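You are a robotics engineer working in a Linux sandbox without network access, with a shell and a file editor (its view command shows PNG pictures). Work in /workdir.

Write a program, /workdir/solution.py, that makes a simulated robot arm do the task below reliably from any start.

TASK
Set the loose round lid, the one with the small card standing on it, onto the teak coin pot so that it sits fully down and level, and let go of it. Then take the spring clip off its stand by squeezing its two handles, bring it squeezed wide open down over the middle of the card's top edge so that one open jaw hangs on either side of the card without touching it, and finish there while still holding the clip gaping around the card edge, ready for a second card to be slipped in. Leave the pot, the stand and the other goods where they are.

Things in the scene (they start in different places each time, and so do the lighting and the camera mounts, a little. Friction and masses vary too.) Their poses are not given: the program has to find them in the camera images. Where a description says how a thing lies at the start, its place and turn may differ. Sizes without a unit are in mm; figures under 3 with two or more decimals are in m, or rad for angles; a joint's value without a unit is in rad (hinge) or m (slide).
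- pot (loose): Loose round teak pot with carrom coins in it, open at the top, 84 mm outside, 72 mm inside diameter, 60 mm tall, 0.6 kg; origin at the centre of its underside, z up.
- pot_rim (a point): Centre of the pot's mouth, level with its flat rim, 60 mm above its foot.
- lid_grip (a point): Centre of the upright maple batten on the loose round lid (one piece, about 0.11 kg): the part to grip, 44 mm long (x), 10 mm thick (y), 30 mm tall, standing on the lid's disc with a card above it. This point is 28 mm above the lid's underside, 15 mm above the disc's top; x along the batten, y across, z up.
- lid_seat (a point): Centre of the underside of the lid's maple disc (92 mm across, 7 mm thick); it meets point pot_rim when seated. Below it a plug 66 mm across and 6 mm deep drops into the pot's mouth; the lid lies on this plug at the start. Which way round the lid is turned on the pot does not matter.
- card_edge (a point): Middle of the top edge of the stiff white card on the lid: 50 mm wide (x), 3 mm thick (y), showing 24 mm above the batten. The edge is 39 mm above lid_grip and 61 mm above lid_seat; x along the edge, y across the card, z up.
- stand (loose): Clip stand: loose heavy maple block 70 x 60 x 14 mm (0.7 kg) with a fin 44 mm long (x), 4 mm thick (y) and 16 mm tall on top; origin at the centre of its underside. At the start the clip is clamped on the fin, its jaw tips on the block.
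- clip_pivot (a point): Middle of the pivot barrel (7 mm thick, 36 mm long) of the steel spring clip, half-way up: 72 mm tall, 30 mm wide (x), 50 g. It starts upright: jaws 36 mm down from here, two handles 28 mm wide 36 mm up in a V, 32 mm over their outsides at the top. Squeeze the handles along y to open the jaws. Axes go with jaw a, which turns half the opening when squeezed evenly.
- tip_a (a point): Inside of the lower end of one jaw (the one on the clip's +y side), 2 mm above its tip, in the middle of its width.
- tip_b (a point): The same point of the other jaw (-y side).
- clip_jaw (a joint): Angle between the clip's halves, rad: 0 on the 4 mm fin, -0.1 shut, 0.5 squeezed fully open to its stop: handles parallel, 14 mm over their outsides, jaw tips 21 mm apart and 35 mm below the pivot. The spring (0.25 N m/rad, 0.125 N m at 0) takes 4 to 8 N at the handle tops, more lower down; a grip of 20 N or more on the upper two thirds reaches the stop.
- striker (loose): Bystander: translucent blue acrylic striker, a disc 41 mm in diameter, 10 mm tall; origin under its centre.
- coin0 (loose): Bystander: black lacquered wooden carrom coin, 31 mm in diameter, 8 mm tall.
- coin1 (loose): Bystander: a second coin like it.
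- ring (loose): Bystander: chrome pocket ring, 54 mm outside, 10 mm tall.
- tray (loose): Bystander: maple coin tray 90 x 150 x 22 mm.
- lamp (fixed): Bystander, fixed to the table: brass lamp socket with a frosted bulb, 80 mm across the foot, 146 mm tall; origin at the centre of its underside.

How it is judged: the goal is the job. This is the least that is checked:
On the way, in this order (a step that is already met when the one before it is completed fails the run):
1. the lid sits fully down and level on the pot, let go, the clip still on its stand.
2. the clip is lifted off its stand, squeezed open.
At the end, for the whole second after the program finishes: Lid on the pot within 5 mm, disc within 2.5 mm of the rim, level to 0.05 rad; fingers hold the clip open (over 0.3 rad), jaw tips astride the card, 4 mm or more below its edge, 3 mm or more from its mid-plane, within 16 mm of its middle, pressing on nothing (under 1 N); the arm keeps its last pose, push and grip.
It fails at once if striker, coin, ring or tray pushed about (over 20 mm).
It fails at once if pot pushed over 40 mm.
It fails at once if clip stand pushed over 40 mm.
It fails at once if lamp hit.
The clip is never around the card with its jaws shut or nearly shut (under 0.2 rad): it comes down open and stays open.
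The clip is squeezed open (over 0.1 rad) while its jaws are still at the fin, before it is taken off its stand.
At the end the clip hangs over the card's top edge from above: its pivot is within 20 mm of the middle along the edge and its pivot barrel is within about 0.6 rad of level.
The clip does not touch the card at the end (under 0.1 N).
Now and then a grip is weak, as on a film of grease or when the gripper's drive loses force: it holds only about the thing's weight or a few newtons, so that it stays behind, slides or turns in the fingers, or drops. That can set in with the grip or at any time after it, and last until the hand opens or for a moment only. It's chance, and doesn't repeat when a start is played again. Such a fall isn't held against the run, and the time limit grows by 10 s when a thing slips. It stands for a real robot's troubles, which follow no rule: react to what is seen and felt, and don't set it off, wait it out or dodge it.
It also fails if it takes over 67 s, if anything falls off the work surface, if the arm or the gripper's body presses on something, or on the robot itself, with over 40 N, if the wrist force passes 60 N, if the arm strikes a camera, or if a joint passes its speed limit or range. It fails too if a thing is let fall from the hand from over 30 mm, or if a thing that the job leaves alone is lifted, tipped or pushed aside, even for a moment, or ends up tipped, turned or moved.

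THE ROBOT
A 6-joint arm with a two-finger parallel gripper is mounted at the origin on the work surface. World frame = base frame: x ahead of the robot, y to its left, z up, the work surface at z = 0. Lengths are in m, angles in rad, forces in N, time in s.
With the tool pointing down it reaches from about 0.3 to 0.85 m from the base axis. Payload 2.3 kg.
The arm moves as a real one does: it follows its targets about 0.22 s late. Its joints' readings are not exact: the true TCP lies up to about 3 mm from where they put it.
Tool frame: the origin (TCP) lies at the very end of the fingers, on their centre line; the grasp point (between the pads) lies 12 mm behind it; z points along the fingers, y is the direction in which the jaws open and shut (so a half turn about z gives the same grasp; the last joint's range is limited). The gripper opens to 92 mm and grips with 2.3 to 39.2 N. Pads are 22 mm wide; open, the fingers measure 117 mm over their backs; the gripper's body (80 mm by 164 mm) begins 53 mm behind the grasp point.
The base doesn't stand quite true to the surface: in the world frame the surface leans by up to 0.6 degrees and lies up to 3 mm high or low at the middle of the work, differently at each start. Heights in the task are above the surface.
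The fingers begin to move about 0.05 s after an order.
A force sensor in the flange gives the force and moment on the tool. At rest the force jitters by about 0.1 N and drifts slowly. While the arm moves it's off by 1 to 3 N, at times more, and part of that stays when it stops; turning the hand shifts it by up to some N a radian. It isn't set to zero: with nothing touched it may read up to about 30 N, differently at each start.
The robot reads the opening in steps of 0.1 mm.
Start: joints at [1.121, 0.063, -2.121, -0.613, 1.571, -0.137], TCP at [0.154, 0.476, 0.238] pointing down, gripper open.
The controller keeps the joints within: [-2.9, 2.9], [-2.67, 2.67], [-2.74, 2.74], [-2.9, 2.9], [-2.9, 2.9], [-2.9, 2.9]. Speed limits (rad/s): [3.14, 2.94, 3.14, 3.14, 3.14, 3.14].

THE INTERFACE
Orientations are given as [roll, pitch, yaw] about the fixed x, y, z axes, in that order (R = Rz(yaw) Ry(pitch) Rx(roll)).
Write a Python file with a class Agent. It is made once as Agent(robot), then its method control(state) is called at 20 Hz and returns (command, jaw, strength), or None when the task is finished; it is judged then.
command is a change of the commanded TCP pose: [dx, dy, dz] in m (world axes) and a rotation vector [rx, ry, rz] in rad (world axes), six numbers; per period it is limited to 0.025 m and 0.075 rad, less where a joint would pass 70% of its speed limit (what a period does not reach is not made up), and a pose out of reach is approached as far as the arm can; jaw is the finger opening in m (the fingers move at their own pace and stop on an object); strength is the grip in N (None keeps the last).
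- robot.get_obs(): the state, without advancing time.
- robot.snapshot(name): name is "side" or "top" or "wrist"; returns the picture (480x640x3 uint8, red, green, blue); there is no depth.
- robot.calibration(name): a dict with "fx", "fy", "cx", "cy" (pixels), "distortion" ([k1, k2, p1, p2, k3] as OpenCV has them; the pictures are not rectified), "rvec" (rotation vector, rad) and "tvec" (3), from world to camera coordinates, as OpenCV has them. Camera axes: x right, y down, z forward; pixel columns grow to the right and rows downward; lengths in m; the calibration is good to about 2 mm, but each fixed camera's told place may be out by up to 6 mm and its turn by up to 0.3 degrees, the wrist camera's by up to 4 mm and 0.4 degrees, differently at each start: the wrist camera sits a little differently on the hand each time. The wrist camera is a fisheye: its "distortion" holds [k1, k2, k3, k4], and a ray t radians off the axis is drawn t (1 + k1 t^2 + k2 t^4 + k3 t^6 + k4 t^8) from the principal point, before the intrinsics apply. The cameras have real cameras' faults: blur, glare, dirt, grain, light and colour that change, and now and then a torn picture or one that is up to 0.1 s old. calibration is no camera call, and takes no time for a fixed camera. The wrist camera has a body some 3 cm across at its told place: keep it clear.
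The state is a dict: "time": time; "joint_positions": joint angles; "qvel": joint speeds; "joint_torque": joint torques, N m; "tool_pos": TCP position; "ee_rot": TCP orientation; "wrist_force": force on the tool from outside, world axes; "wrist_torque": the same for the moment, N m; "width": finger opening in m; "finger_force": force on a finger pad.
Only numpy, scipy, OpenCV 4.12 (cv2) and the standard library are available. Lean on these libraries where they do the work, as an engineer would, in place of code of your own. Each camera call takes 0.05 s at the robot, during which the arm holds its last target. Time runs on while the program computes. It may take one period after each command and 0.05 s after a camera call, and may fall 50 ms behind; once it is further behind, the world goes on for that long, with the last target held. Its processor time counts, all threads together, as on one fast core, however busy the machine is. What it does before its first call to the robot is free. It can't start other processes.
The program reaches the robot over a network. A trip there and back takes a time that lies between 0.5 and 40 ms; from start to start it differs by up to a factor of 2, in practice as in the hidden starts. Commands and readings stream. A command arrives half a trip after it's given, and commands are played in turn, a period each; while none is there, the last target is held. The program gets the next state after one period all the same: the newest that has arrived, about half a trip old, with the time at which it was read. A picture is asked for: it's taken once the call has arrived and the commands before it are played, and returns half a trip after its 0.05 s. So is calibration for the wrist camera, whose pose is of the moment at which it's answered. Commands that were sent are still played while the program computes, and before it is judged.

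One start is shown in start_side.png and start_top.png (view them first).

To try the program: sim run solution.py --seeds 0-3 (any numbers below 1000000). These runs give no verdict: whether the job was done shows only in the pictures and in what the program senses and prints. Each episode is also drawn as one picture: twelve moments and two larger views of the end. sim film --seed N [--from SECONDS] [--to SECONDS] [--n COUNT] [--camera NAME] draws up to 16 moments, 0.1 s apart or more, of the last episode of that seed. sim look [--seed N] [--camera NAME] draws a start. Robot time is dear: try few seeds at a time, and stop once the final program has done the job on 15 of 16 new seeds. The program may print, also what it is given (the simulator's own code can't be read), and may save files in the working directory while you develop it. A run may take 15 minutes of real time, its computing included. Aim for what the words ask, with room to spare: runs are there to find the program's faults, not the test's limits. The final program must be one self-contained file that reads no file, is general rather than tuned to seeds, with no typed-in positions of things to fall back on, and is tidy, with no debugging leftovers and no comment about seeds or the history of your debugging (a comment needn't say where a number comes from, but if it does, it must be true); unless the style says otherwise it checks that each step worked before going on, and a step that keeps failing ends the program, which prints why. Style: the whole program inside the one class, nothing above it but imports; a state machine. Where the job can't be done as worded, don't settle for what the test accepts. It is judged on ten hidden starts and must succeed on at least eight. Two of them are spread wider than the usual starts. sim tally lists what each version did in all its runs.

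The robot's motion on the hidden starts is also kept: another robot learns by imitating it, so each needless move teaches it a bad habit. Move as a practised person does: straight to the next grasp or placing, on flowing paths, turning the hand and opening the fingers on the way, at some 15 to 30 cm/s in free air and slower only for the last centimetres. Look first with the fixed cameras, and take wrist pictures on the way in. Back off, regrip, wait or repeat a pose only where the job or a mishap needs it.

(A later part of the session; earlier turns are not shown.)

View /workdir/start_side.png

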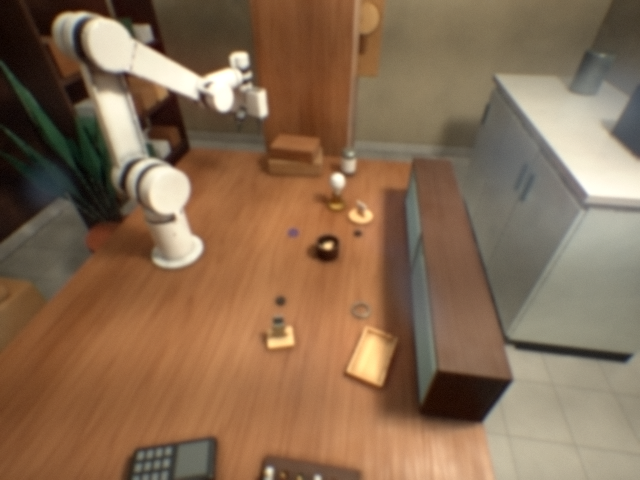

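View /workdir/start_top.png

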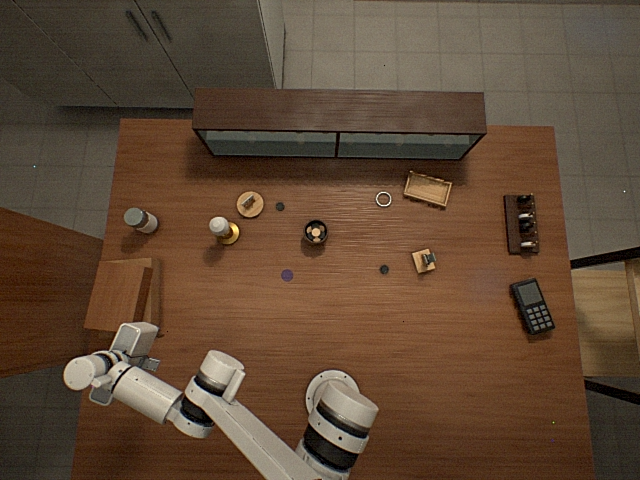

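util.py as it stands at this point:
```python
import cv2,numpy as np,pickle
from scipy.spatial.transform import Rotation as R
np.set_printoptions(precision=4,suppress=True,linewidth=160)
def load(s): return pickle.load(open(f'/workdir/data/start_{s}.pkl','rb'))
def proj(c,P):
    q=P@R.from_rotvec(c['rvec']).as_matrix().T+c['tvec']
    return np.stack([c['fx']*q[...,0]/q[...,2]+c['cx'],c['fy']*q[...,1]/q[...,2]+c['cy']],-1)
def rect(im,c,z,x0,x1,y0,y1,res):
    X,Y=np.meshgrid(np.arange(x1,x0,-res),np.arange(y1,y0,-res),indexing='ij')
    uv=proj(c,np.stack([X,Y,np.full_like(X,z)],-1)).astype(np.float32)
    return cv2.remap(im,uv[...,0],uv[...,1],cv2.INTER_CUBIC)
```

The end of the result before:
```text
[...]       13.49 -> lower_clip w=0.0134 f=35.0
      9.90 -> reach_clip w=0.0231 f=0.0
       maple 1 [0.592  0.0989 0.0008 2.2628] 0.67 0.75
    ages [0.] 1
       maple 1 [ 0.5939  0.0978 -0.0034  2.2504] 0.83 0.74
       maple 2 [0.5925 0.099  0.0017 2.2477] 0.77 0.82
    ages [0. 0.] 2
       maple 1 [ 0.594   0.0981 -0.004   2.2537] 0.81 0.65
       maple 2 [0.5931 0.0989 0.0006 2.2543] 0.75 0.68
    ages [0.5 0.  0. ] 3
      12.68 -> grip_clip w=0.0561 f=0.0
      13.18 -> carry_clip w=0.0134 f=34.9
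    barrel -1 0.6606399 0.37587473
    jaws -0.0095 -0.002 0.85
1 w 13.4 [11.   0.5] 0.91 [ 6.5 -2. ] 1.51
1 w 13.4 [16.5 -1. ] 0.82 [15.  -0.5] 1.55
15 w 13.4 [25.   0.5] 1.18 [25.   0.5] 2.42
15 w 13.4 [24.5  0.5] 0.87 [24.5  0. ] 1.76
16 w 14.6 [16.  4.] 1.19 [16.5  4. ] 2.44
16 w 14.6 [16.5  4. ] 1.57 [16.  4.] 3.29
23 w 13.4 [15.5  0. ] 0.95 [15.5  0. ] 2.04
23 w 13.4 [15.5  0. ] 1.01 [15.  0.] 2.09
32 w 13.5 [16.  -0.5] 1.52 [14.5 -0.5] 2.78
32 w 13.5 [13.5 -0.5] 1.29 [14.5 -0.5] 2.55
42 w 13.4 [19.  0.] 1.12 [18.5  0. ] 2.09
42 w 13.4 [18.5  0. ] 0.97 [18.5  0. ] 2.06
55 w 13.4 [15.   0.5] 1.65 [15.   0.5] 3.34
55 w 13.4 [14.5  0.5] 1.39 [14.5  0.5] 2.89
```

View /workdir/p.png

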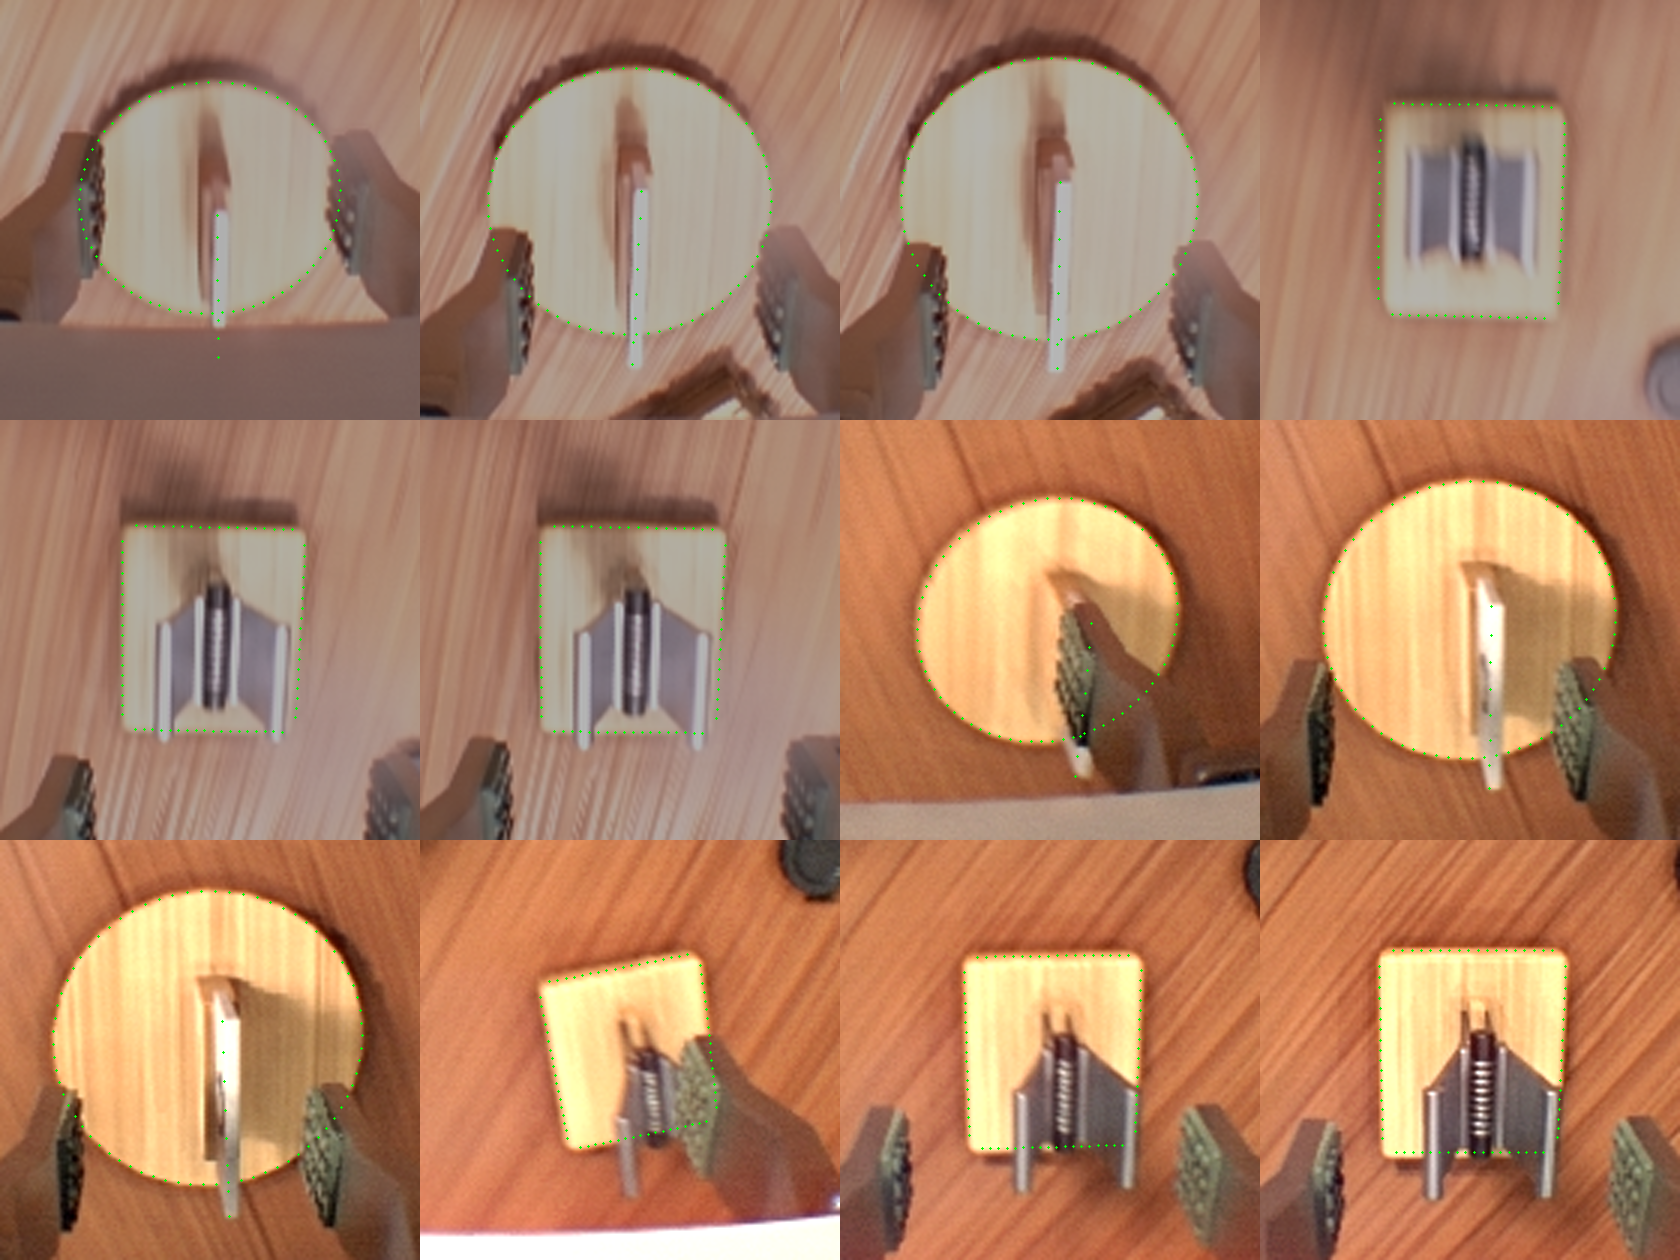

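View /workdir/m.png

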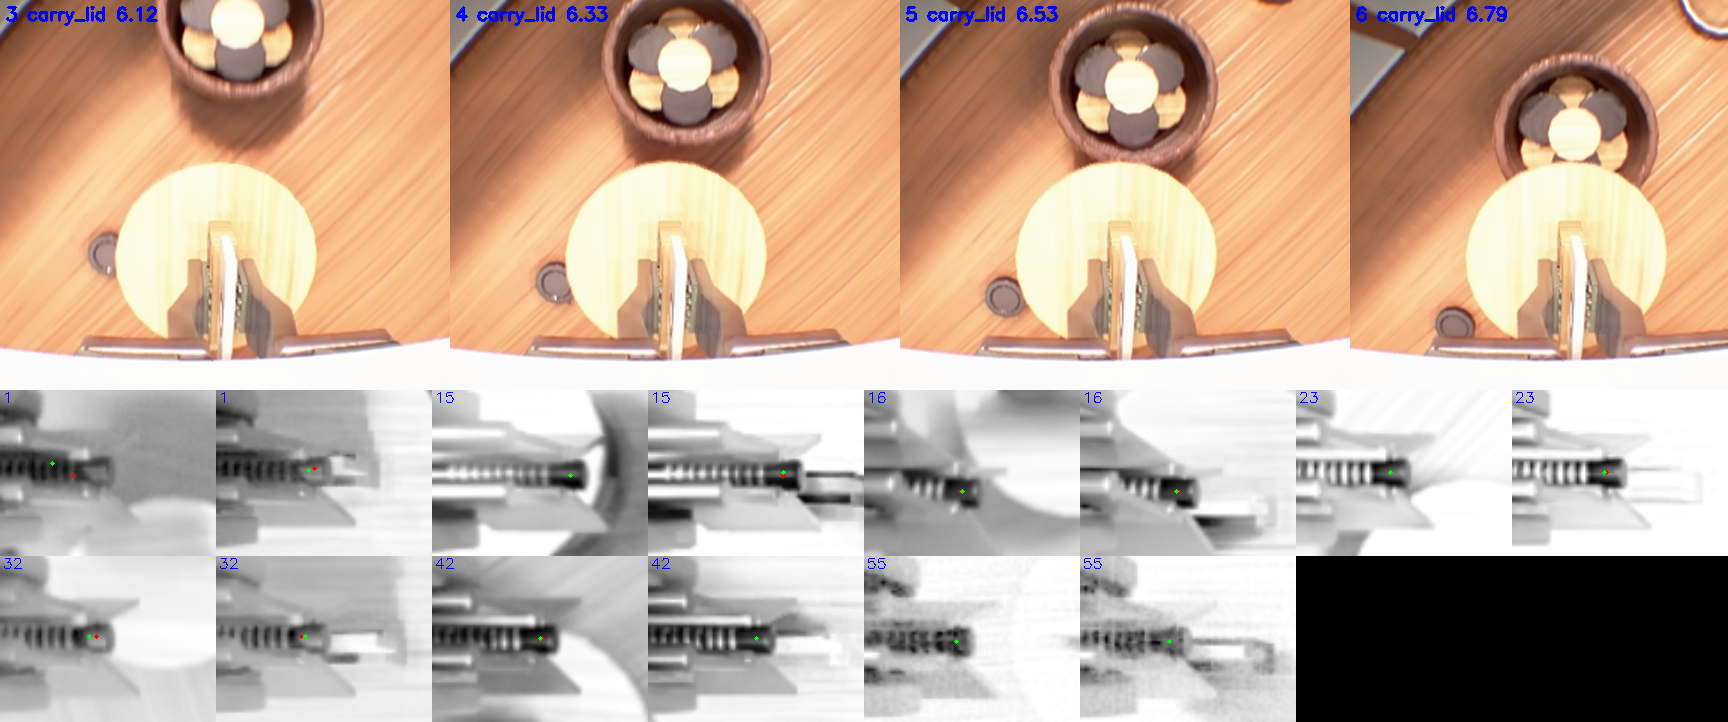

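```bash
cd /workdir; for k in 0 1.5 3; do echo "k=$k"; sed "s/@a.RED/@(a.RED-$k*a.GREY)/" bar2.py > bar3.py; python3 bar3.py 1 2 3 4 5 6 7 8 9 10 11 12 13 14 15 16 21 23 32 42 55 | awk '{printf "%s", $0 (NR%2?"  ||  ":"\n")}' | sed 's/\] [0-9.-]* \[/][/g' | grep "^1 \|^2 \|^11 \|^16 \|^9 \|^55 \|^32 \|^7 \|^6 "; done
```

```text
k=0
1 w 13.4 [11.   0.5][ 6.5 -2. ] 1.51  ||  1 w 13.4 [16.5 -1. ][15.  -0.5] 1.55
2 w 13.5 [17.  0.][16.5 -0.5] 0.84  ||  2 w 13.5 [22.  2.][15.5  0. ] 0.59
6 w 13.4 [20.5  0. ][20.5  0. ] 2.86  ||  6 w 13.4 [20.  -0.5][20.  0.] 2.83
7 w 13.5 [17.5  0. ][16.  0.] 2.92  ||  7 w 13.5 [17.5  0. ][17.  0.] 2.50
9 w 13.5 [19.  -0.5][18.5 -0.5] 2.36  ||  9 w 13.5 [18.5 -0.5][19.  -0.5] 0.72
11 w 13.9 [18.5  1.5][17.   0.5] 1.82  ||  11 w 13.9 [17.5  1.5][18.   1.5] 1.95
16 w 14.6 [16.  4.][16.5  4. ] 2.44  ||  16 w 14.6 [16.5  4. ][16.  4.] 3.29
32 w 13.5 [16.  -0.5][14.5 -0.5] 2.78  ||  32 w 13.5 [13.5 -0.5][14.5 -0.5] 2.55
55 w 13.4 [15.   0.5][15.   0.5] 3.34  ||  55 w 13.4 [14.5  0.5][14.5  0.5] 2.89
k=1.5
1 w 13.4 [15.5 -0.5][15.5  0. ] 3.30  ||  1 w 13.4 [15.  0.][15.  -0.5] 2.09
2 w 13.5 [16.5  0. ][16.5  0. ] 1.89  ||  2 w 13.5 [15.5 -0.5][15.5  0. ] 1.33
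6 w 13.4 [19.5  0. ][20.  0.] 4.50  ||  6 w 13.4 [20.  -0.5][20.  -0.5] 4.56
7 w 13.5 [16.5  0. ][16.  0.] 5.14  ||  7 w 13.5 [17.  0.][17.  0.] 4.32
9 w 13.5 [18.5 -0.5][18.5 -0.5] 4.41  ||  9 w 13.5 [18.5 -0.5][18.5 -0.5] 1.63
11 w 13.9 [17.5  1.5][17.5  1.5] 3.26  ||  11 w 13.9 [17.   1.5][17.  1.] 2.49
16 w 14.6 [16.  4.][15.5  3.5] 4.84  ||  16 w 14.6 [16.   3.5][16.  4.] 4.96
32 w 13.5 [14.  -0.5][13.5 -0.5] 4.96  ||  32 w 13.5 [13.5 -0.5][14.5 -0.5] 3.88
55 w 13.4 [14.   0.5][13.5  0.5] 4.93  ||  55 w 13.4 [14.   0.5][14.  0.] 4.62
k=3
1 w 13.4 [15.5 -0.5][15.  0.] 5.05  ||  1 w 13.4 [12.5 -3.5][15.  -0.5] 2.64
2 w 13.5 [16.5  0. ][16.5  0. ] 2.94  ||  2 w 13.5 [15.5 -0.5][15.5  0. ] 2.07
6 w 13.4 [19.5  0. ][19.5  0. ] 6.00  ||  6 w 13.4 [20.  -0.5][20.  -0.5] 6.23
7 w 13.5 [16.5  0. ][16.  0.] 7.35  ||  7 w 13.5 [16.5  0. ][17.  0.] 5.94
9 w 13.5 [18.5 -0.5][18.  -0.5] 6.47  ||  9 w 13.5 [18.5 -0.5][18.5 -0.5] 2.50
11 w 13.9 [17.5  1.5][17.5  1.5] 4.55  ||  11 w 13.9 [16.5  1. ][16.   0.5] 3.26
16 w 14.6 [16.  4.][16.   3.5] 6.93  ||  16 w 14.6 [16.   3.5][16.  4.] 6.63
32 w 13.5 [14.  -0.5][13.5 -0.5] 6.90  ||  32 w 13.5 [13.5 -1. ][14.  -0.5] 5.25
55 w 13.4 [13.5  0. ][13.5  0. ] 6.65  ||  55 w 13.4 [13.5  0. ][13.5  0. ] 6.50
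```

```bash
cd /workdir; python3 - <<'E'
from util import *
X=[]
for s in range(60):
    d=load(s);im=np.mean(d['top'],0).astype(np.float32)
    r=np.log(rect(im,d['top_cal'],0,0.78,0.86,-0.4,0.4,0.001)[...,0].clip(0)+8);p=np.median(r,1)
    X.append(0.86-0.001*(np.argmax(np.diff(p)[30:])+30.5))
print(np.mean(X),np.std(X),np.min(X),np.max(X))
E
cat solution.py
```

```text
0.8111333333333334 0.004895462751932201 0.7985 0.8205
from itertools import combinations, product

import cv2
import numpy as np
from scipy.ndimage import gaussian_filter1d
from scipy.optimize import least_squares
from scipy.spatial import ConvexHull
from scipy.spatial.transform import Rotation


class Agent:
    """Seats the lid on the pot, then holds the squeezed clip astride the lid's card.

    A state machine: each state is a generator that yields one command per period
    and returns the next state. A pose, of the hand (always pointing down) or of a
    thing, is [x, y, z, yaw]; a thing's z is that of the surface it stands on.
    """

    DT = 0.05
    SHUTTER, OLDEST = 0.053, 0.1              # a picture's age when its call ends, and how much older it may be
    MAX_TRIES = 4

    # Sizes of the things, m; those of rounded edges are as the edges show in pictures
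    LID_R, LID_TOP, PLUG, CARD_TOP = 0.046, 0.013, 0.006, 0.067
    POT_R, MOUTH_R, POT_TOP = 0.0418, 0.0368, 0.060
    COIN_R, COIN_TOP = 0.014, 0.041           # the pale coin on top, in the middle of the pot
    BLOCK, BLOCK_TOP, PIVOT, CLIP_TOP = (0.0346, 0.0296), 0.014, 0.050, 0.086
    FOOT_R, BULB_R, LAMP_TOP = 0.040, 0.029, 0.146
    WORK_AREA = (0.26, 0.81, -0.53, 0.58)     # x and y ranges of the free table top

    # Mixes of log red, green and blue in which edges are sought
    GREEN, BLUE = np.float32([[0, 1, 0]]), np.float32([[0, 0, 1]])
    ANY_EDGE = np.float32([[0, 1, 0], [-2.5, 2.5, 0]])
    RED, GREY = np.float32([1, 0, 0]), np.float32([-1, 0, 1])

    # Grips: TCP height over the surface, opening on the way in, force
    LID_GRIP_Z, LID_JAW, LID_FORCE = 0.021, 0.046, 18.0
    CLIP_GRIP_Z, CLIP_JAW, CLIP_FORCE = 0.062, 0.056, 35.0
    FULL_FORCE = 39.0
    CLIP_DEPTH = 0.014                        # jaw tips below the card's edge

    # Motion
    CRUISE, ACCEL = 0.27, 0.7
    METRIC = np.array([1.0, 1.0, 1.0, 0.2])   # a radian of yaw counts as 0.2 m of path
    STEP = 0.002
    NEAREST = 0.39                            # closer to the base, the elbow nears its limit

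    def __init__(self, robot):
        self.robot = robot
        self.obs = None
        self.track = []                       # recent readings, to date the pictures
        self.target = None                    # commanded hand pose
        self.speed = 0.0
        self.path = self.limits = None
        self.along = 0.0
        self.jaw, self.strength = 0.09, self.LID_FORCE
        self.held, self.hang = None, 0.0      # what is in the hand, and how far it reaches below the TCP
        self.tries = {}
        self.state = self.survey()

    def control(self, state):
        self.record(state)
        while self.state is not None:
            try:
                return next(self.state), self.jaw, self.strength
            except StopIteration as done:
                self.state = done.value() if done.value else None
        return None

    def retry(self, why, state):
        """The state that puts a mishap right, or None once it has happened too often."""
        self.tries[why] = self.tries.get(why, 0) + 1
        if self.tries[why] >= self.MAX_TRIES:
            print(f"{self.obs['time']:.1f} s: giving up, {why}")
            return None
        print(f"{self.obs['time']:.1f} s: {why}")
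        return state

    # ------------------------------------------------------------------ states

    def survey(self):
        """Find the things with the top camera."""
        self.target = self.hand()
        self.top_cal = self.robot.calibration("top")
        self.read_wrist_mount()
        if not self.find_things(self.top_view()):
            yield from self.rest(0.2)
            return self.retry("the things are not all to be seen", self.survey)
        return self.reach_lid

    def reach_lid(self):
        """Bring the open fingers round the batten."""
        self.jaw = self.LID_JAW
        lid = yield from self.close_in(self.lid, self.see_lid, self.lid_grip, self.CARD_TOP)
        if lid is None:
            return self.retry("could not get at the lid", self.find_lid)
        for thing in (self.pot, self.stand):  # the top camera is out by much the same for all
            thing[:2] += lid[:2] - self.lid[:2]
        self.lid = lid
        return self.grip_lid

    def grip_lid(self):
        yield from self.squeeze(self.LID_FORCE)
        if not 0.008 < self.obs["width"] < 0.0125:
            return self.retry("the batten is not between the fingers", self.find_lid)
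        self.held, self.hang = "lid", self.LID_GRIP_Z
        self.in_hand = self.turned(self.lid[:3] - self.hand()[:3], -self.target[3]) * [1, 0, 1]
        return self.carry_lid

    def carry_lid(self):
        """Carry the lid to the pot, measuring both in the same wrist pictures."""
        if self.range_to(self.pot) < 0.05:
            return self.back_off_pot
        yaw = self.pot_yaw(self.target)
        hover = [0, 0, self.PLUG + 0.003, 0]

        def slipped():
            return self.obs["width"] < (0.008 if self.hang < self.CARD_TOP else 0.002)

        def in_sight(distance):
            hand = self.hand()
            return self.range_to(self.pot) < distance and hand[2] > self.POT_TOP + self.hang and abs(hand[3] - yaw) < 0.4

        self.plan(self.seat_pose(yaw) + hover, lift=0.035, drop=0.024, slow=0.12, turn_by=0.11)
        sightings, surest = [], 0.0
        for distance in (0.12, 0.098, 0.077, 0.058):
            yield from self.follow(lambda: slipped() or in_sight(distance))
            if slipped():
                return self.lid_slipped
            view = self.wrist_view()
            yield self.advance()
            offset, share = self.see_held_lid(view)
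            if offset is not None and share > surest - 0.1:
                self.in_hand, surest = offset, max(share, surest)
            yield self.advance()
            sightings += self.sighting(view, self.see_pot(view, self.pot))
            if sightings:
                self.pot = self.fuse(sightings)
            self.bend(self.seat_pose(yaw) + hover, 0.045)
        if not sightings:
            return self.retry("the pot is not to be seen", self.back_off_pot)

        # The batten is midway between the fingers, so its seeming sideways offset is the camera's.
        error = self.in_hand * [0, 1, 0]
        self.mount = self.mount[0], self.mount[1] - self.mount[0].apply(error)
        self.pot[:3] -= self.turned(error, yaw)
        self.in_hand = self.in_hand - error
        yield from self.follow(slipped)
        return self.lid_slipped if slipped() else self.seat_lid

    def back_off_pot(self):
        """Draw the lid back until it no longer hides the pot."""
        yaw = self.target[3]
        goal = np.r_[self.pot[:3] + self.turned([-0.1, 0, self.POT_TOP + self.hang + 0.03], yaw), yaw]
        goal[:2] *= max(self.NEAREST / np.linalg.norm(goal[:2]), 1)
        goal[2] = max(goal[2], self.floor(goal[None])[0])
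        self.plan(goal, lift=0.025)
        yield from self.follow()
        yield from self.rest(0.2)
        return self.carry_lid

    def lid_slipped(self):
        """Carry on if the fingers have caught the lid by its card, else look for it."""
        yield from self.rest(0.3)
        if self.obs["width"] < 0.002:
            return self.retry("the lid has left the fingers", self.find_lid)
        self.hang = self.CARD_TOP
        self.in_hand[2] = -self.hang
        return self.retry("the lid has slid down to its card", self.carry_lid)

    def find_lid(self):
        """Open, rise and look for the lid: on the pot, below the hand, or back where it lay."""
        self.held, self.jaw = None, self.CLIP_JAW
        yield from self.rise(0.19)
        view = self.wrist_view()
        lid = self.see_lid(view, self.pot + [0, 0, self.POT_TOP - self.PLUG, 0], 0.035)
        if lid is not None and self.seated(lid):
            self.lid = lid
            return self.reach_clip
        if lid is None:
            lid = self.see_lid(view, np.r_[self.target[:2], self.pot[2], self.target[3]], 0.25)
        if lid is not None:
            self.lid = lid
            return self.reach_lid
        self.plan(np.r_[(self.target[:2] + self.lid[:2]) / 2, self.target[2:]])
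        yield from self.follow()
        return self.retry("the lid is not to be seen", self.find_lid)

    def seat_lid(self):
        """Feel the lid down; the height of the touch tells whether the plug went in."""
        seat = self.seat_pose(self.target[3])
        touched = yield from self.press(seat[2] - 0.012)
        print("seat", touched, self.hand() - seat)
        mishap = "the plug has met the rim"
        if touched and self.hand()[2] - seat[2] > (0.0037 if mishap in self.tries else 0.0027):
            return self.retry(mishap, self.back_off_pot)
        return self.release_lid

    def release_lid(self):
        """Let go, and check that the lid stays seated."""
        self.held, self.jaw = None, self.CLIP_JAW
        yield from self.rest(0.2)
        self.lid = np.r_[self.pot[:2], self.pot[2] + self.POT_TOP - self.PLUG, self.target[3]]
        for _ in range(2):
            lid = self.see_lid(self.wrist_view(), self.lid, 0.008)
            if lid is not None and self.seated(lid):
                print("after", lid - self.lid, lid - self.pot)
                self.lid[:3] = lid[:3]
                return self.reach_clip
        return self.retry("the lid is not seated", self.find_lid)

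    def reach_clip(self):
        """Bring the open fingers round the clip's handles."""
        self.jaw = self.CLIP_JAW
        stand = yield from self.close_in(self.stand, self.see_stand, self.clip_grip, self.CLIP_TOP)
        if stand is None:
            return self.retry("could not get at the clip", self.reach_clip)
        self.stand = stand
        return self.grip_clip

    def grip_clip(self):
        """Squeeze the handles to their stop."""
        yield from self.squeeze(self.CLIP_FORCE)
        if self.clip_gapes():
            self.held, self.hang = "clip", self.CLIP_GRIP_Z - self.BLOCK_TOP
            self.as_gripped = self.clip_strips(self.wrist_view())
            return self.carry_clip
        if self.obs["width"] < 0.011:
            return self.retry("the handles are not between the fingers", self.find_clip)
        return self.retry("the clip does not open", self.regrip_clip)

    def regrip_clip(self):
        """Let go of the standing clip, to take it afresh at the right height."""
        self.held, self.jaw = None, 0.042
        yield from self.rest(0.4)
        pose = np.r_[self.target[:2], self.clip_grip(self.stand)[2], self.target[3]]
        for step in np.linspace(self.target, pose, int(abs(pose[2] - self.target[2]) / 0.002) + 2)[1:]:
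            yield self.command(step)
        yield from self.rest(0.1)
        return self.grip_clip

    def carry_clip(self):
        """Bring the gaping clip down over the card, if it still sits in the fingers as it did."""
        goal = self.lid + [0, 0, self.CARD_TOP - self.CLIP_DEPTH + self.hang, 0]
        goal[3] = self.best_yaw(goal, goal[3] + np.pi * np.arange(-3, 4))
        self.plan(goal, lift=0.04, drop=0.044)
        yield from self.follow(lambda: not self.clip_gapes() or self.range_to(goal) < 0.045)
        if not self.clip_gapes():
            return self.clip_slipped
        view = self.wrist_view()
        if self.clip_moved(view):
            return self.retry("the clip has moved in the fingers", self.put_clip_back)
        self.bend(goal - np.r_[self.turned(self.jaws_offset(view), goal[3]), 0], 0.025)
        return self.lower_clip

    def lower_clip(self):
        """End astride the card, with the clip open and nothing pressing on it."""
        yield from self.follow(lambda: not self.clip_gapes() or self.target[2] < self.path[-1, 2] + 0.025)
        free = self.upward_force()

        def upset():
            return not self.clip_gapes() or self.obs["wrist_force"][2] - free > 3

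        yield from self.follow(upset)
        for _ in range(7):
            if upset():
                return self.clip_slipped
            yield np.zeros(6)
        print("end", self.upward_force() - free)
        return self.clip_slipped if self.clip_moved(self.wrist_view()) or upset() else None

    def clip_slipped(self):
        """Get clear of the fin or the card, then feel whether the clip has come along."""
        self.strength = self.FULL_FORCE
        below = self.lid[2] + self.CARD_TOP if self.range_to(self.lid) < 0.06 else self.stand[2] + 0.03
        yield from self.rise(below + self.hang + 0.025)
        if self.obs["width"] < 0.011:
            return self.retry("the clip has left the fingers", self.find_clip)
        if self.clip_gapes() and not self.clip_moved(self.wrist_view()):
            return self.retry("the clip was disturbed", self.carry_clip)
        return self.retry("the grip on the clip has given", self.put_clip_back)

    def put_clip_back(self):
        """Stand the clip on its block: over the fin if its jaws are open, else beside it."""
        gaping = self.clip_gapes()
        goal = self.clip_grip(self.stand)
        goal[:3] += self.turned([0, 0 if gaping else 0.017, 0.022], goal[3])
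        self.plan(goal, lift=0.01, drop=0.03)
        yield from self.follow(lambda: self.obs["width"] < 0.011 or gaping and not self.clip_gapes())
        if not self.arrived():
            return self.clip_slipped
        yield from self.press(goal[2] - 0.027)
        return self.regrip_clip

    def find_clip(self):
        """Open, and look from above whether the clip is on its stand."""
        self.held, self.jaw = None, self.CLIP_JAW
        self.plan(self.clip_grip(self.stand) + [0, 0, 0.075, 0], lift=0.02)
        yield from self.follow()
        yield from self.rest(0.25)
        if self.clip_on_stand(self.wrist_view()):
            return self.reach_clip
        print(f"{self.obs['time']:.1f} s: giving up, the clip has fallen over and cannot be squeezed as it lies")
        return None

    def close_in(self, thing, see, grip, height):
        """Go to a grip on a thing, looking at it on the way in; its pose, or None."""
        goal = grip(thing)
        drop = thing[2] + height + 0.03 - goal[2]
        self.plan(goal, lift=0.06, drop=drop)
        sightings = []
        for distance, above in ((0.06, 1.0), (0.018, 0.05), (0.018, 0.02)):
            yield from self.follow(lambda: self.range_to(goal) < distance
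                                   and self.hand()[2] < thing[2] + height + above)
            view = self.wrist_view()
            yield self.advance()
            sightings += self.sighting(view, see(view, thing, 0.03))
            if not sightings:
                continue
            seen = self.fuse(sightings)
            self.lamp[:2] += seen[:2] - thing[:2]
            thing, goal = seen, grip(seen, goal[3])
            if abs(goal[3] - self.path[-1, 3]) < 0.4:
                self.bend(goal, 0.025)
            else:
                goal = grip(thing)
< truncated lines 328-662 >
..., z and the level unit vector to its brighter side.

    @staticmethod
    def circle(radius, z, bright_inside=True, count=72):
        angle = np.linspace(0, 2 * np.pi, count, endpoint=False)
        out = np.c_[np.cos(angle), np.sin(angle), np.zeros(count)]
        return np.c_[radius * out + [0, 0, z], -out if bright_inside else out]

    def block_outline(self):
        run = np.linspace(-0.85, 0.85, 18)
        sides = [np.c_[np.full(18, self.BLOCK[k % 2]), run * self.BLOCK[1 - k % 2], np.full(18, self.BLOCK_TOP),
                       np.tile([-1.0, 0, 0], (18, 1))] for k in range(4)]
        return np.vstack([self.turn_outline(side, k * np.pi / 2) for k, side in enumerate(sides)])

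    def turn_outline(self, outline, yaw):
        return np.c_[self.turned(outline[:, :3], yaw), self.turned(outline[:, 3:], yaw)]

    @staticmethod
    def agreement(slopes, outline, cell):
        """How well the edges follow the outline (-1 to 1), for each place of its origin."""
        field, order = slopes
        offsets = np.round(outline[:, :2] / cell).astype(int)
        reach = np.abs(offsets).max()
        real, imag = np.pad(field.real, reach), np.pad(field.imag, reach)
        total = np.zeros(field.shape, np.float32)
        for (i, j), normal in zip(offsets + reach, (outline[:, 3] + 1j * outline[:, 4]) ** order / len(outline)):
            window = np.s_[j:j + field.shape[0], i:i + field.shape[1]]
            cv2.scaleAdd(real[window], normal.real, total, total)
            cv2.scaleAdd(imag[window], normal.imag, total, total)
        return total

    @staticmethod
    def peak(score, area, cell):
        _, best, _, (i, j) = cv2.minMaxLoc(score)
        return np.array([area[0] + i * cell, area[2] + j * cell]), best

    def search(self, view, outline, guess, reach, tone, yaws=(0.0,)):
        """The best place and yaw for an outline within reach of a guess."""
        cell = 0.0015
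        half = reach + np.linalg.norm(outline[:, :2], axis=1).max()
        area = np.repeat(guess[:2], 2) + [-half, half, -half, half]
        slopes = self.slopes(view, area, guess[2] + outline[0, 2], cell, tone)
        rim = round((half - reach) / cell)
        found = [self.peak(self.agreement(slopes, self.turn_outline(outline, yaw), cell)[rim:-rim, rim:-rim],
                           area + rim * cell, cell) for yaw in yaws]
        best = np.argmax([score for _, score in found])
        return np.r_[found[best][0], guess[2], yaws[best]], found[best][1]

    def fit(self, view, outline, pose, tone, turns=False):
        """Refine a pose on the picture's edges; also gives the share of the outline that fits."""
        prior = pose.copy()
        stiffness = np.array([0, 0, 50, 0 if turns else 250])
        tangent = np.cross([0, 0, 1.0], outline[:, 3:])
        image = cv2.GaussianBlur(view["log"], (0, 0), 0.8)

        def pixels(p, points):
            return self.project(view, p[:3] + self.turned(points, p[3]))

        for window in (3.5, 2.0):
            at = pixels(pose, outline[:, :3])
            run = pixels(pose, outline[:, :3] + 0.001 * tangent) - at
            normal = run[:, ::-1] * [-1, 1] / np.linalg.norm(run, axis=1, keepdims=True)
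            offsets = np.arange(-window, window + 0.01, 0.25)
            across = at[:, None] + offsets[:, None] * normal[:, None]
            ahead, behind = (self.sample(image, across + side * normal[:, None]) @ tone.T for side in (0.75, -0.75))
            if len(tone) == 1:
                rise = (np.exp(ahead) - np.exp(behind))[..., 0]
            else:
                rise = 100 * np.linalg.norm(ahead - behind, axis=-1)
            rise = gaussian_filter1d(rise, 1.5, axis=1, mode="nearest")
            best = rise.argmax(axis=1)
            free = self.sample(view["free"], at, cv2.INTER_NEAREST) > 0
            good = free & (best > 0) & (best < len(offsets) - 1) & (rise.max(axis=1) > 1)
            if good.sum() < 15:
                return pose, 0.0
            edge, normal = (at + offsets[best, None] * normal)[good], normal[good]

            def misfit(p):
                return ((pixels(p, outline[good, :3]) - edge) * normal).sum(axis=1)

            pose = least_squares(lambda p: np.r_[misfit(p), stiffness * (p - prior)], pose, loss="cauchy",
                                 f_scale=window / 4, x_scale=[1e-3, 1e-3, 1e-3, 0.03], ftol=1e-3, max_nfev=10).x
        return pose, (np.abs(misfit(pose)) < 0.8).sum() / max(free.sum(), len(outline) / 2)

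    def find_maple(self, view, outline, guesses, reach, yaws=(0.0,)):
        """The pose of a maple part near one of the guesses, or None, and how well it fits.

        Maple is brighter than the table except in glare, so any edge is the second choice.
        """
        found = None, 0.5
        for tone, handicap in ((self.GREEN, 0.0), (self.ANY_EDGE, 0.08)):
            pose, score = max((self.search(view, outline, guess, reach, tone, yaws) for guess in guesses),
                              key=lambda result: result[1])
            pose, share = self.fit(view, outline, pose, tone, turns=len(yaws) > 1)
            print("   maple", len(tone), pose, round(score, 2), round(share, 2))
            if share - handicap > found[1]:
                found = pose, share - handicap
            if found[1] > 0.75:
                break
        return found

    def card_yaw(self, view, lid):
        """The yaw at which the card's white edge and the batten's edges show best."""
        yaws = np.arange(0, np.pi, 0.035)
        blue = cv2.GaussianBlur(cv2.extractChannel(view["log"], 2), (0, 0), 0.6)
        step = max(np.linalg.norm(view["turn"].apply(lid[:3]) + view["shift"]) / view["K"][0, 0], 0.001)

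        def line(y, z):
            points = np.c_[np.linspace(-0.021, 0.021, 12), np.full(12, y), np.full(12, z)]
            return self.sample(blue, self.project(view, lid[:3] + self.turned(points, yaws[:, None])))

        edge = line(0, self.CARD_TOP)
        score = np.percentile(edge, 25, axis=1)
        for side in (-1, 1):
            score += 0.7 * np.median(edge - line(side * (0.0015 + 1.3 * step), self.CARD_TOP), axis=1)
        return yaws[np.argmax(gaussian_filter1d(score, 1.0, mode="wrap"))]

    # ---------------------------------------------------------------- things

    def find_things(self, view):
        """Place the lid, pot, lamp and stand from a top view; False if one is not clear."""
        area, cell = self.WORK_AREA, 0.002
        taken, scores = [], []

        def claim(score):
            for xy in taken:
                cv2.circle(score, tuple(int(v) for v in (xy - area[::2]) / cell), round(0.07 / cell), -1, -1)
            xy, best = self.peak(score, area, cell)
            taken.append(xy)
            scores.append(best)
            cv2.circle(score, tuple(int(v) for v in (xy - area[::2]) / cell), 15, -1, -1); self.second = getattr(self, "second", []) + [score.max()]
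            return np.r_[xy, 0.0, 0.0]

        def rings(z, radius, tone, bright_inside=True):
            return self.agreement(self.slopes(view, area, z, cell, tone),
                                  self.circle(radius, z, bright_inside, 36), cell)

        def patch(z, mix, inner, outer, contrast):
            """How far a ring-shaped patch stands out from its surroundings (-1 to 1)."""
            image = self.sheet(view, area, z, cell)[0] @ mix
            radius = np.hypot(*np.mgrid[-20:21, -20:21]) * cell
            kernel = np.float32((inner <= radius) & (radius <= outer))
            return np.tanh((cv2.filter2D(image, -1, kernel / kernel.sum()) - cv2.blur(image, (65, 65))) / contrast)

        self.lid = claim(np.maximum(rings(self.LID_TOP, self.LID_R, self.GREEN),
                                    0.9 * rings(self.LID_TOP, self.LID_R, self.ANY_EDGE)))
        self.pot = claim(0.2 * rings(0.055, 0.039, self.GREEN, False)
                         + 0.4 * rings(self.COIN_TOP, self.COIN_R, self.GREEN)
                         - 0.4 * patch(0.05, self.RED, 0.019, self.MOUTH_R, 0.25))
        bulb = self.LAMP_TOP - self.BULB_R
        foot = cv2.dilate(rings(0.008, self.FOOT_R, self.ANY_EDGE), np.ones((3, 3)))
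        self.lamp = claim(0.45 * rings(bulb, self.BULB_R, self.BLUE) + 0.3 * foot
                          + 0.25 * patch(bulb, self.BLUE[0], 0, 0.022, 0.3))
        slopes = self.slopes(view, area, self.BLOCK_TOP, cell, self.GREEN)
        yaws = np.arange(0, np.pi, np.pi / 24)
        block = self.block_outline()
        oblong = np.max([self.agreement(slopes, self.turn_outline(block[::3], yaw), cell) for yaw in yaws], axis=0)
        self.stand = claim(0.8 * oblong + 0.2 * patch(0.06, self.GREY, 0, 0.015, 0.15))
        self.stand = self.search(view, block, self.stand, 0.008, self.GREEN, yaws)[0]
        self.lid[3] = self.card_yaw(view, self.lid)
        print("top", self.lid, self.pot, self.lamp, self.stand, np.round(scores, 2), np.round(self.second, 2))
        return min(scores) > 0.4

    def see_lid(self, view, guess, reach):
        lid = self.find_maple(view, self.circle(self.LID_R, self.LID_TOP), [guess], reach)[0]
        if lid is not None:
            edge = lid[:3] + self.circle(0.012, self.CARD_TOP, count=12)[:, :3]
            hidden = self.sample(view["free"], self.project(view, edge), cv2.INTER_NEAREST).mean() < 0.8
            lid[3] = guess[3] if hidden else self.card_yaw(view, lid)
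        print("lid", lid)
        return lid

    def see_held_lid(self, view):
        """Where the held lid's underside is, from the TCP in the hand's level axes, and how sure that is."""
        hand = view["hand"]
        for hangs in ([self.hang + 0.002], np.arange(self.LID_GRIP_Z, self.CARD_TOP, 0.008)):
            lid, share = self.find_maple(view, self.circle(self.LID_R, self.LID_TOP),
                                         [hand - [0, 0, hang, 0] for hang in hangs], 0.015)
            if lid is not None:
                offset = self.turned(lid[:3] - hand[:3], -hand[3])
                print("held", offset, round(share, 2))
                if abs(offset[1]) < 0.0055:
                    return offset, share
        return None, 0.0

    def see_pot(self, view, guess):
        lid = view["hand"][:3] + self.turned(self.in_hand, view["hand"][3])
        self.blank(view, lid + self.circle(self.LID_R + 0.003, self.LID_TOP)[:, :3])
        rim = np.r_[self.circle(self.POT_R, self.POT_TOP, False), self.circle(self.MOUTH_R, self.POT_TOP, False)]
        coin = self.circle(self.COIN_R, self.COIN_TOP)
        pot, score = self.search(view, coin, guess, 0.03, self.GREEN)
        pot, share = self.fit(view, np.r_[rim, coin], pot, self.GREEN)
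        print("pot", pot, round(score, 2), round(share, 2))
        return pot if score > 0.6 and share > 0.45 else None

    def see_stand(self, view, guess, reach):
        yaws = guess[3] + np.r_[-0.13, 0, 0.13, np.pi / 2 - 0.13, np.pi / 2, np.pi / 2 + 0.13]
        return self.find_maple(view, self.block_outline(), [guess], reach, yaws)[0]

    def sighting(self, view, pose):
        """A pose as seen, and how it would differ were the picture as old as it can be."""
        if pose is None:
            return []
        now, earlier = view["hand"], view["earlier"]
        turn = self.wrap(earlier[3] - now[3])
        return [(pose, np.r_[earlier[:3] + self.turned(pose[:3] - now[:3], turn) - pose[:3], turn])]

    def fuse(self, sightings):
        """One pose from the most (and latest) sightings that agree.

        As few pictures are taken for old as will make them agree.
        """
        for count in range(len(sightings), 0, -1):
            for chosen in combinations(sightings[::-1], count):
                poses, lags = (np.array(column) for column in zip(*chosen))
                poses[:, 3] = poses[0, 3] + self.wrap(2 * (poses[:, 3] - poses[0, 3])) / 2
                ages = np.array(list(product(np.linspace(0, 1, 11), repeat=count)))
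                dated = poses + ages[..., None] * lags
                spread = (dated - dated.mean(axis=1, keepdims=True)) / [0.001, 0.001, 0.002, 0.05]
                best = np.argmin((spread ** 2).sum(axis=(1, 2)) + 3 * (ages > 0).sum(axis=1))
                if np.abs(spread[best]).max() < 2.5:
                    print("ages", ages[best], len(sightings))
                    return dated[best].mean(axis=0)

    def clip_on_stand(self, view):
        """Whether there is steel where the clip's pivot and handles should be, above the wooden block."""
        def grey(outline):
            points = self.stand[:3] + self.turned(outline[:, :3], self.stand[3])
            return np.median(self.sample(view["log"], self.project(view, points)) @ self.GREY)

        print("grey", grey(self.circle(0.008, 0.06)) - grey(self.circle(0.028, self.BLOCK_TOP)))
        return grey(self.circle(0.008, 0.06)) > grey(self.circle(0.028, self.BLOCK_TOP)) + 0.06

    def clip_strips(self, view):
        """Crosswise edges of brightness and of greyness in a wrist picture of the held clip."""
        end = view["hand"][:3] + self.turned([0.018, 0, self.PIVOT - self.CLIP_GRIP_Z], view["hand"][3])
        column, row = self.project(view, end[None])[0].round().astype(int)
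        strip = cv2.GaussianBlur(view["log"][row - 30:row + 80, column - 13:column + 13], (0, 0), 1.2)
        return [cv2.Sobel(strip @ mix, -1, 0, 1) for mix in (self.RED, self.GREY)]

    def clip_moved(self, view):
        """Whether the clip has slid or turned in the fingers since it was gripped."""
        match = sum(cv2.matchTemplate(now, then[18:-18], cv2.TM_CCOEFF_NORMED)[:, 0]
                    for now, then in zip(self.clip_strips(view), self.as_gripped)) / 2
        shift = np.abs(np.arange(len(match)) - 18)
        print("barrel", match.argmax() - 18, match[shift <= 2].max(), match[shift > 3].max())
        return match[shift > 3].max() > match[shift <= 2].max() + 0.05

    def jaws_offset(self, view):
        """How far the held clip's jaws hang off the hand's axis, from the dark cap of its barrel.

        The clip can roll about its handle tops, so the jaws are further aside than the barrel.
        """
        hand = view["hand"]
        local = dict(view, turn=view["turn"] * Rotation.from_euler("z", hand[3]),
                     shift=view["shift"] + view["turn"].apply(hand[:3]))
        area, cell, cap_x = np.array([-0.005, 0.042, -0.018, 0.018]), 0.0005, 0.016
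        red = self.sheet(local, area, self.PIVOT + 0.0015 - self.CLIP_GRIP_Z, cell)[0] @ self.RED

        def box(length, width, x, y):
            return np.roll(cv2.blur(red, (length, width)), (-y, -x), (0, 1))

        around = np.array([box(9, 5, 1, 10), box(9, 5, 1, -10), box(5, 11, 10, 0)]) - box(11, 11, 0, 0)
        darker = around.mean(axis=0) + around.min(axis=0)
        (x, y), contrast = self.peak(darker[20:-20, 20:-20], area + 20 * cell, cell)
        print("jaws", round(x - cap_x, 4), round(y, 4), round(contrast, 2))
        return np.array([x - cap_x, 1.75 * y, 0]) if contrast > 0.2 else np.zeros(3)
```

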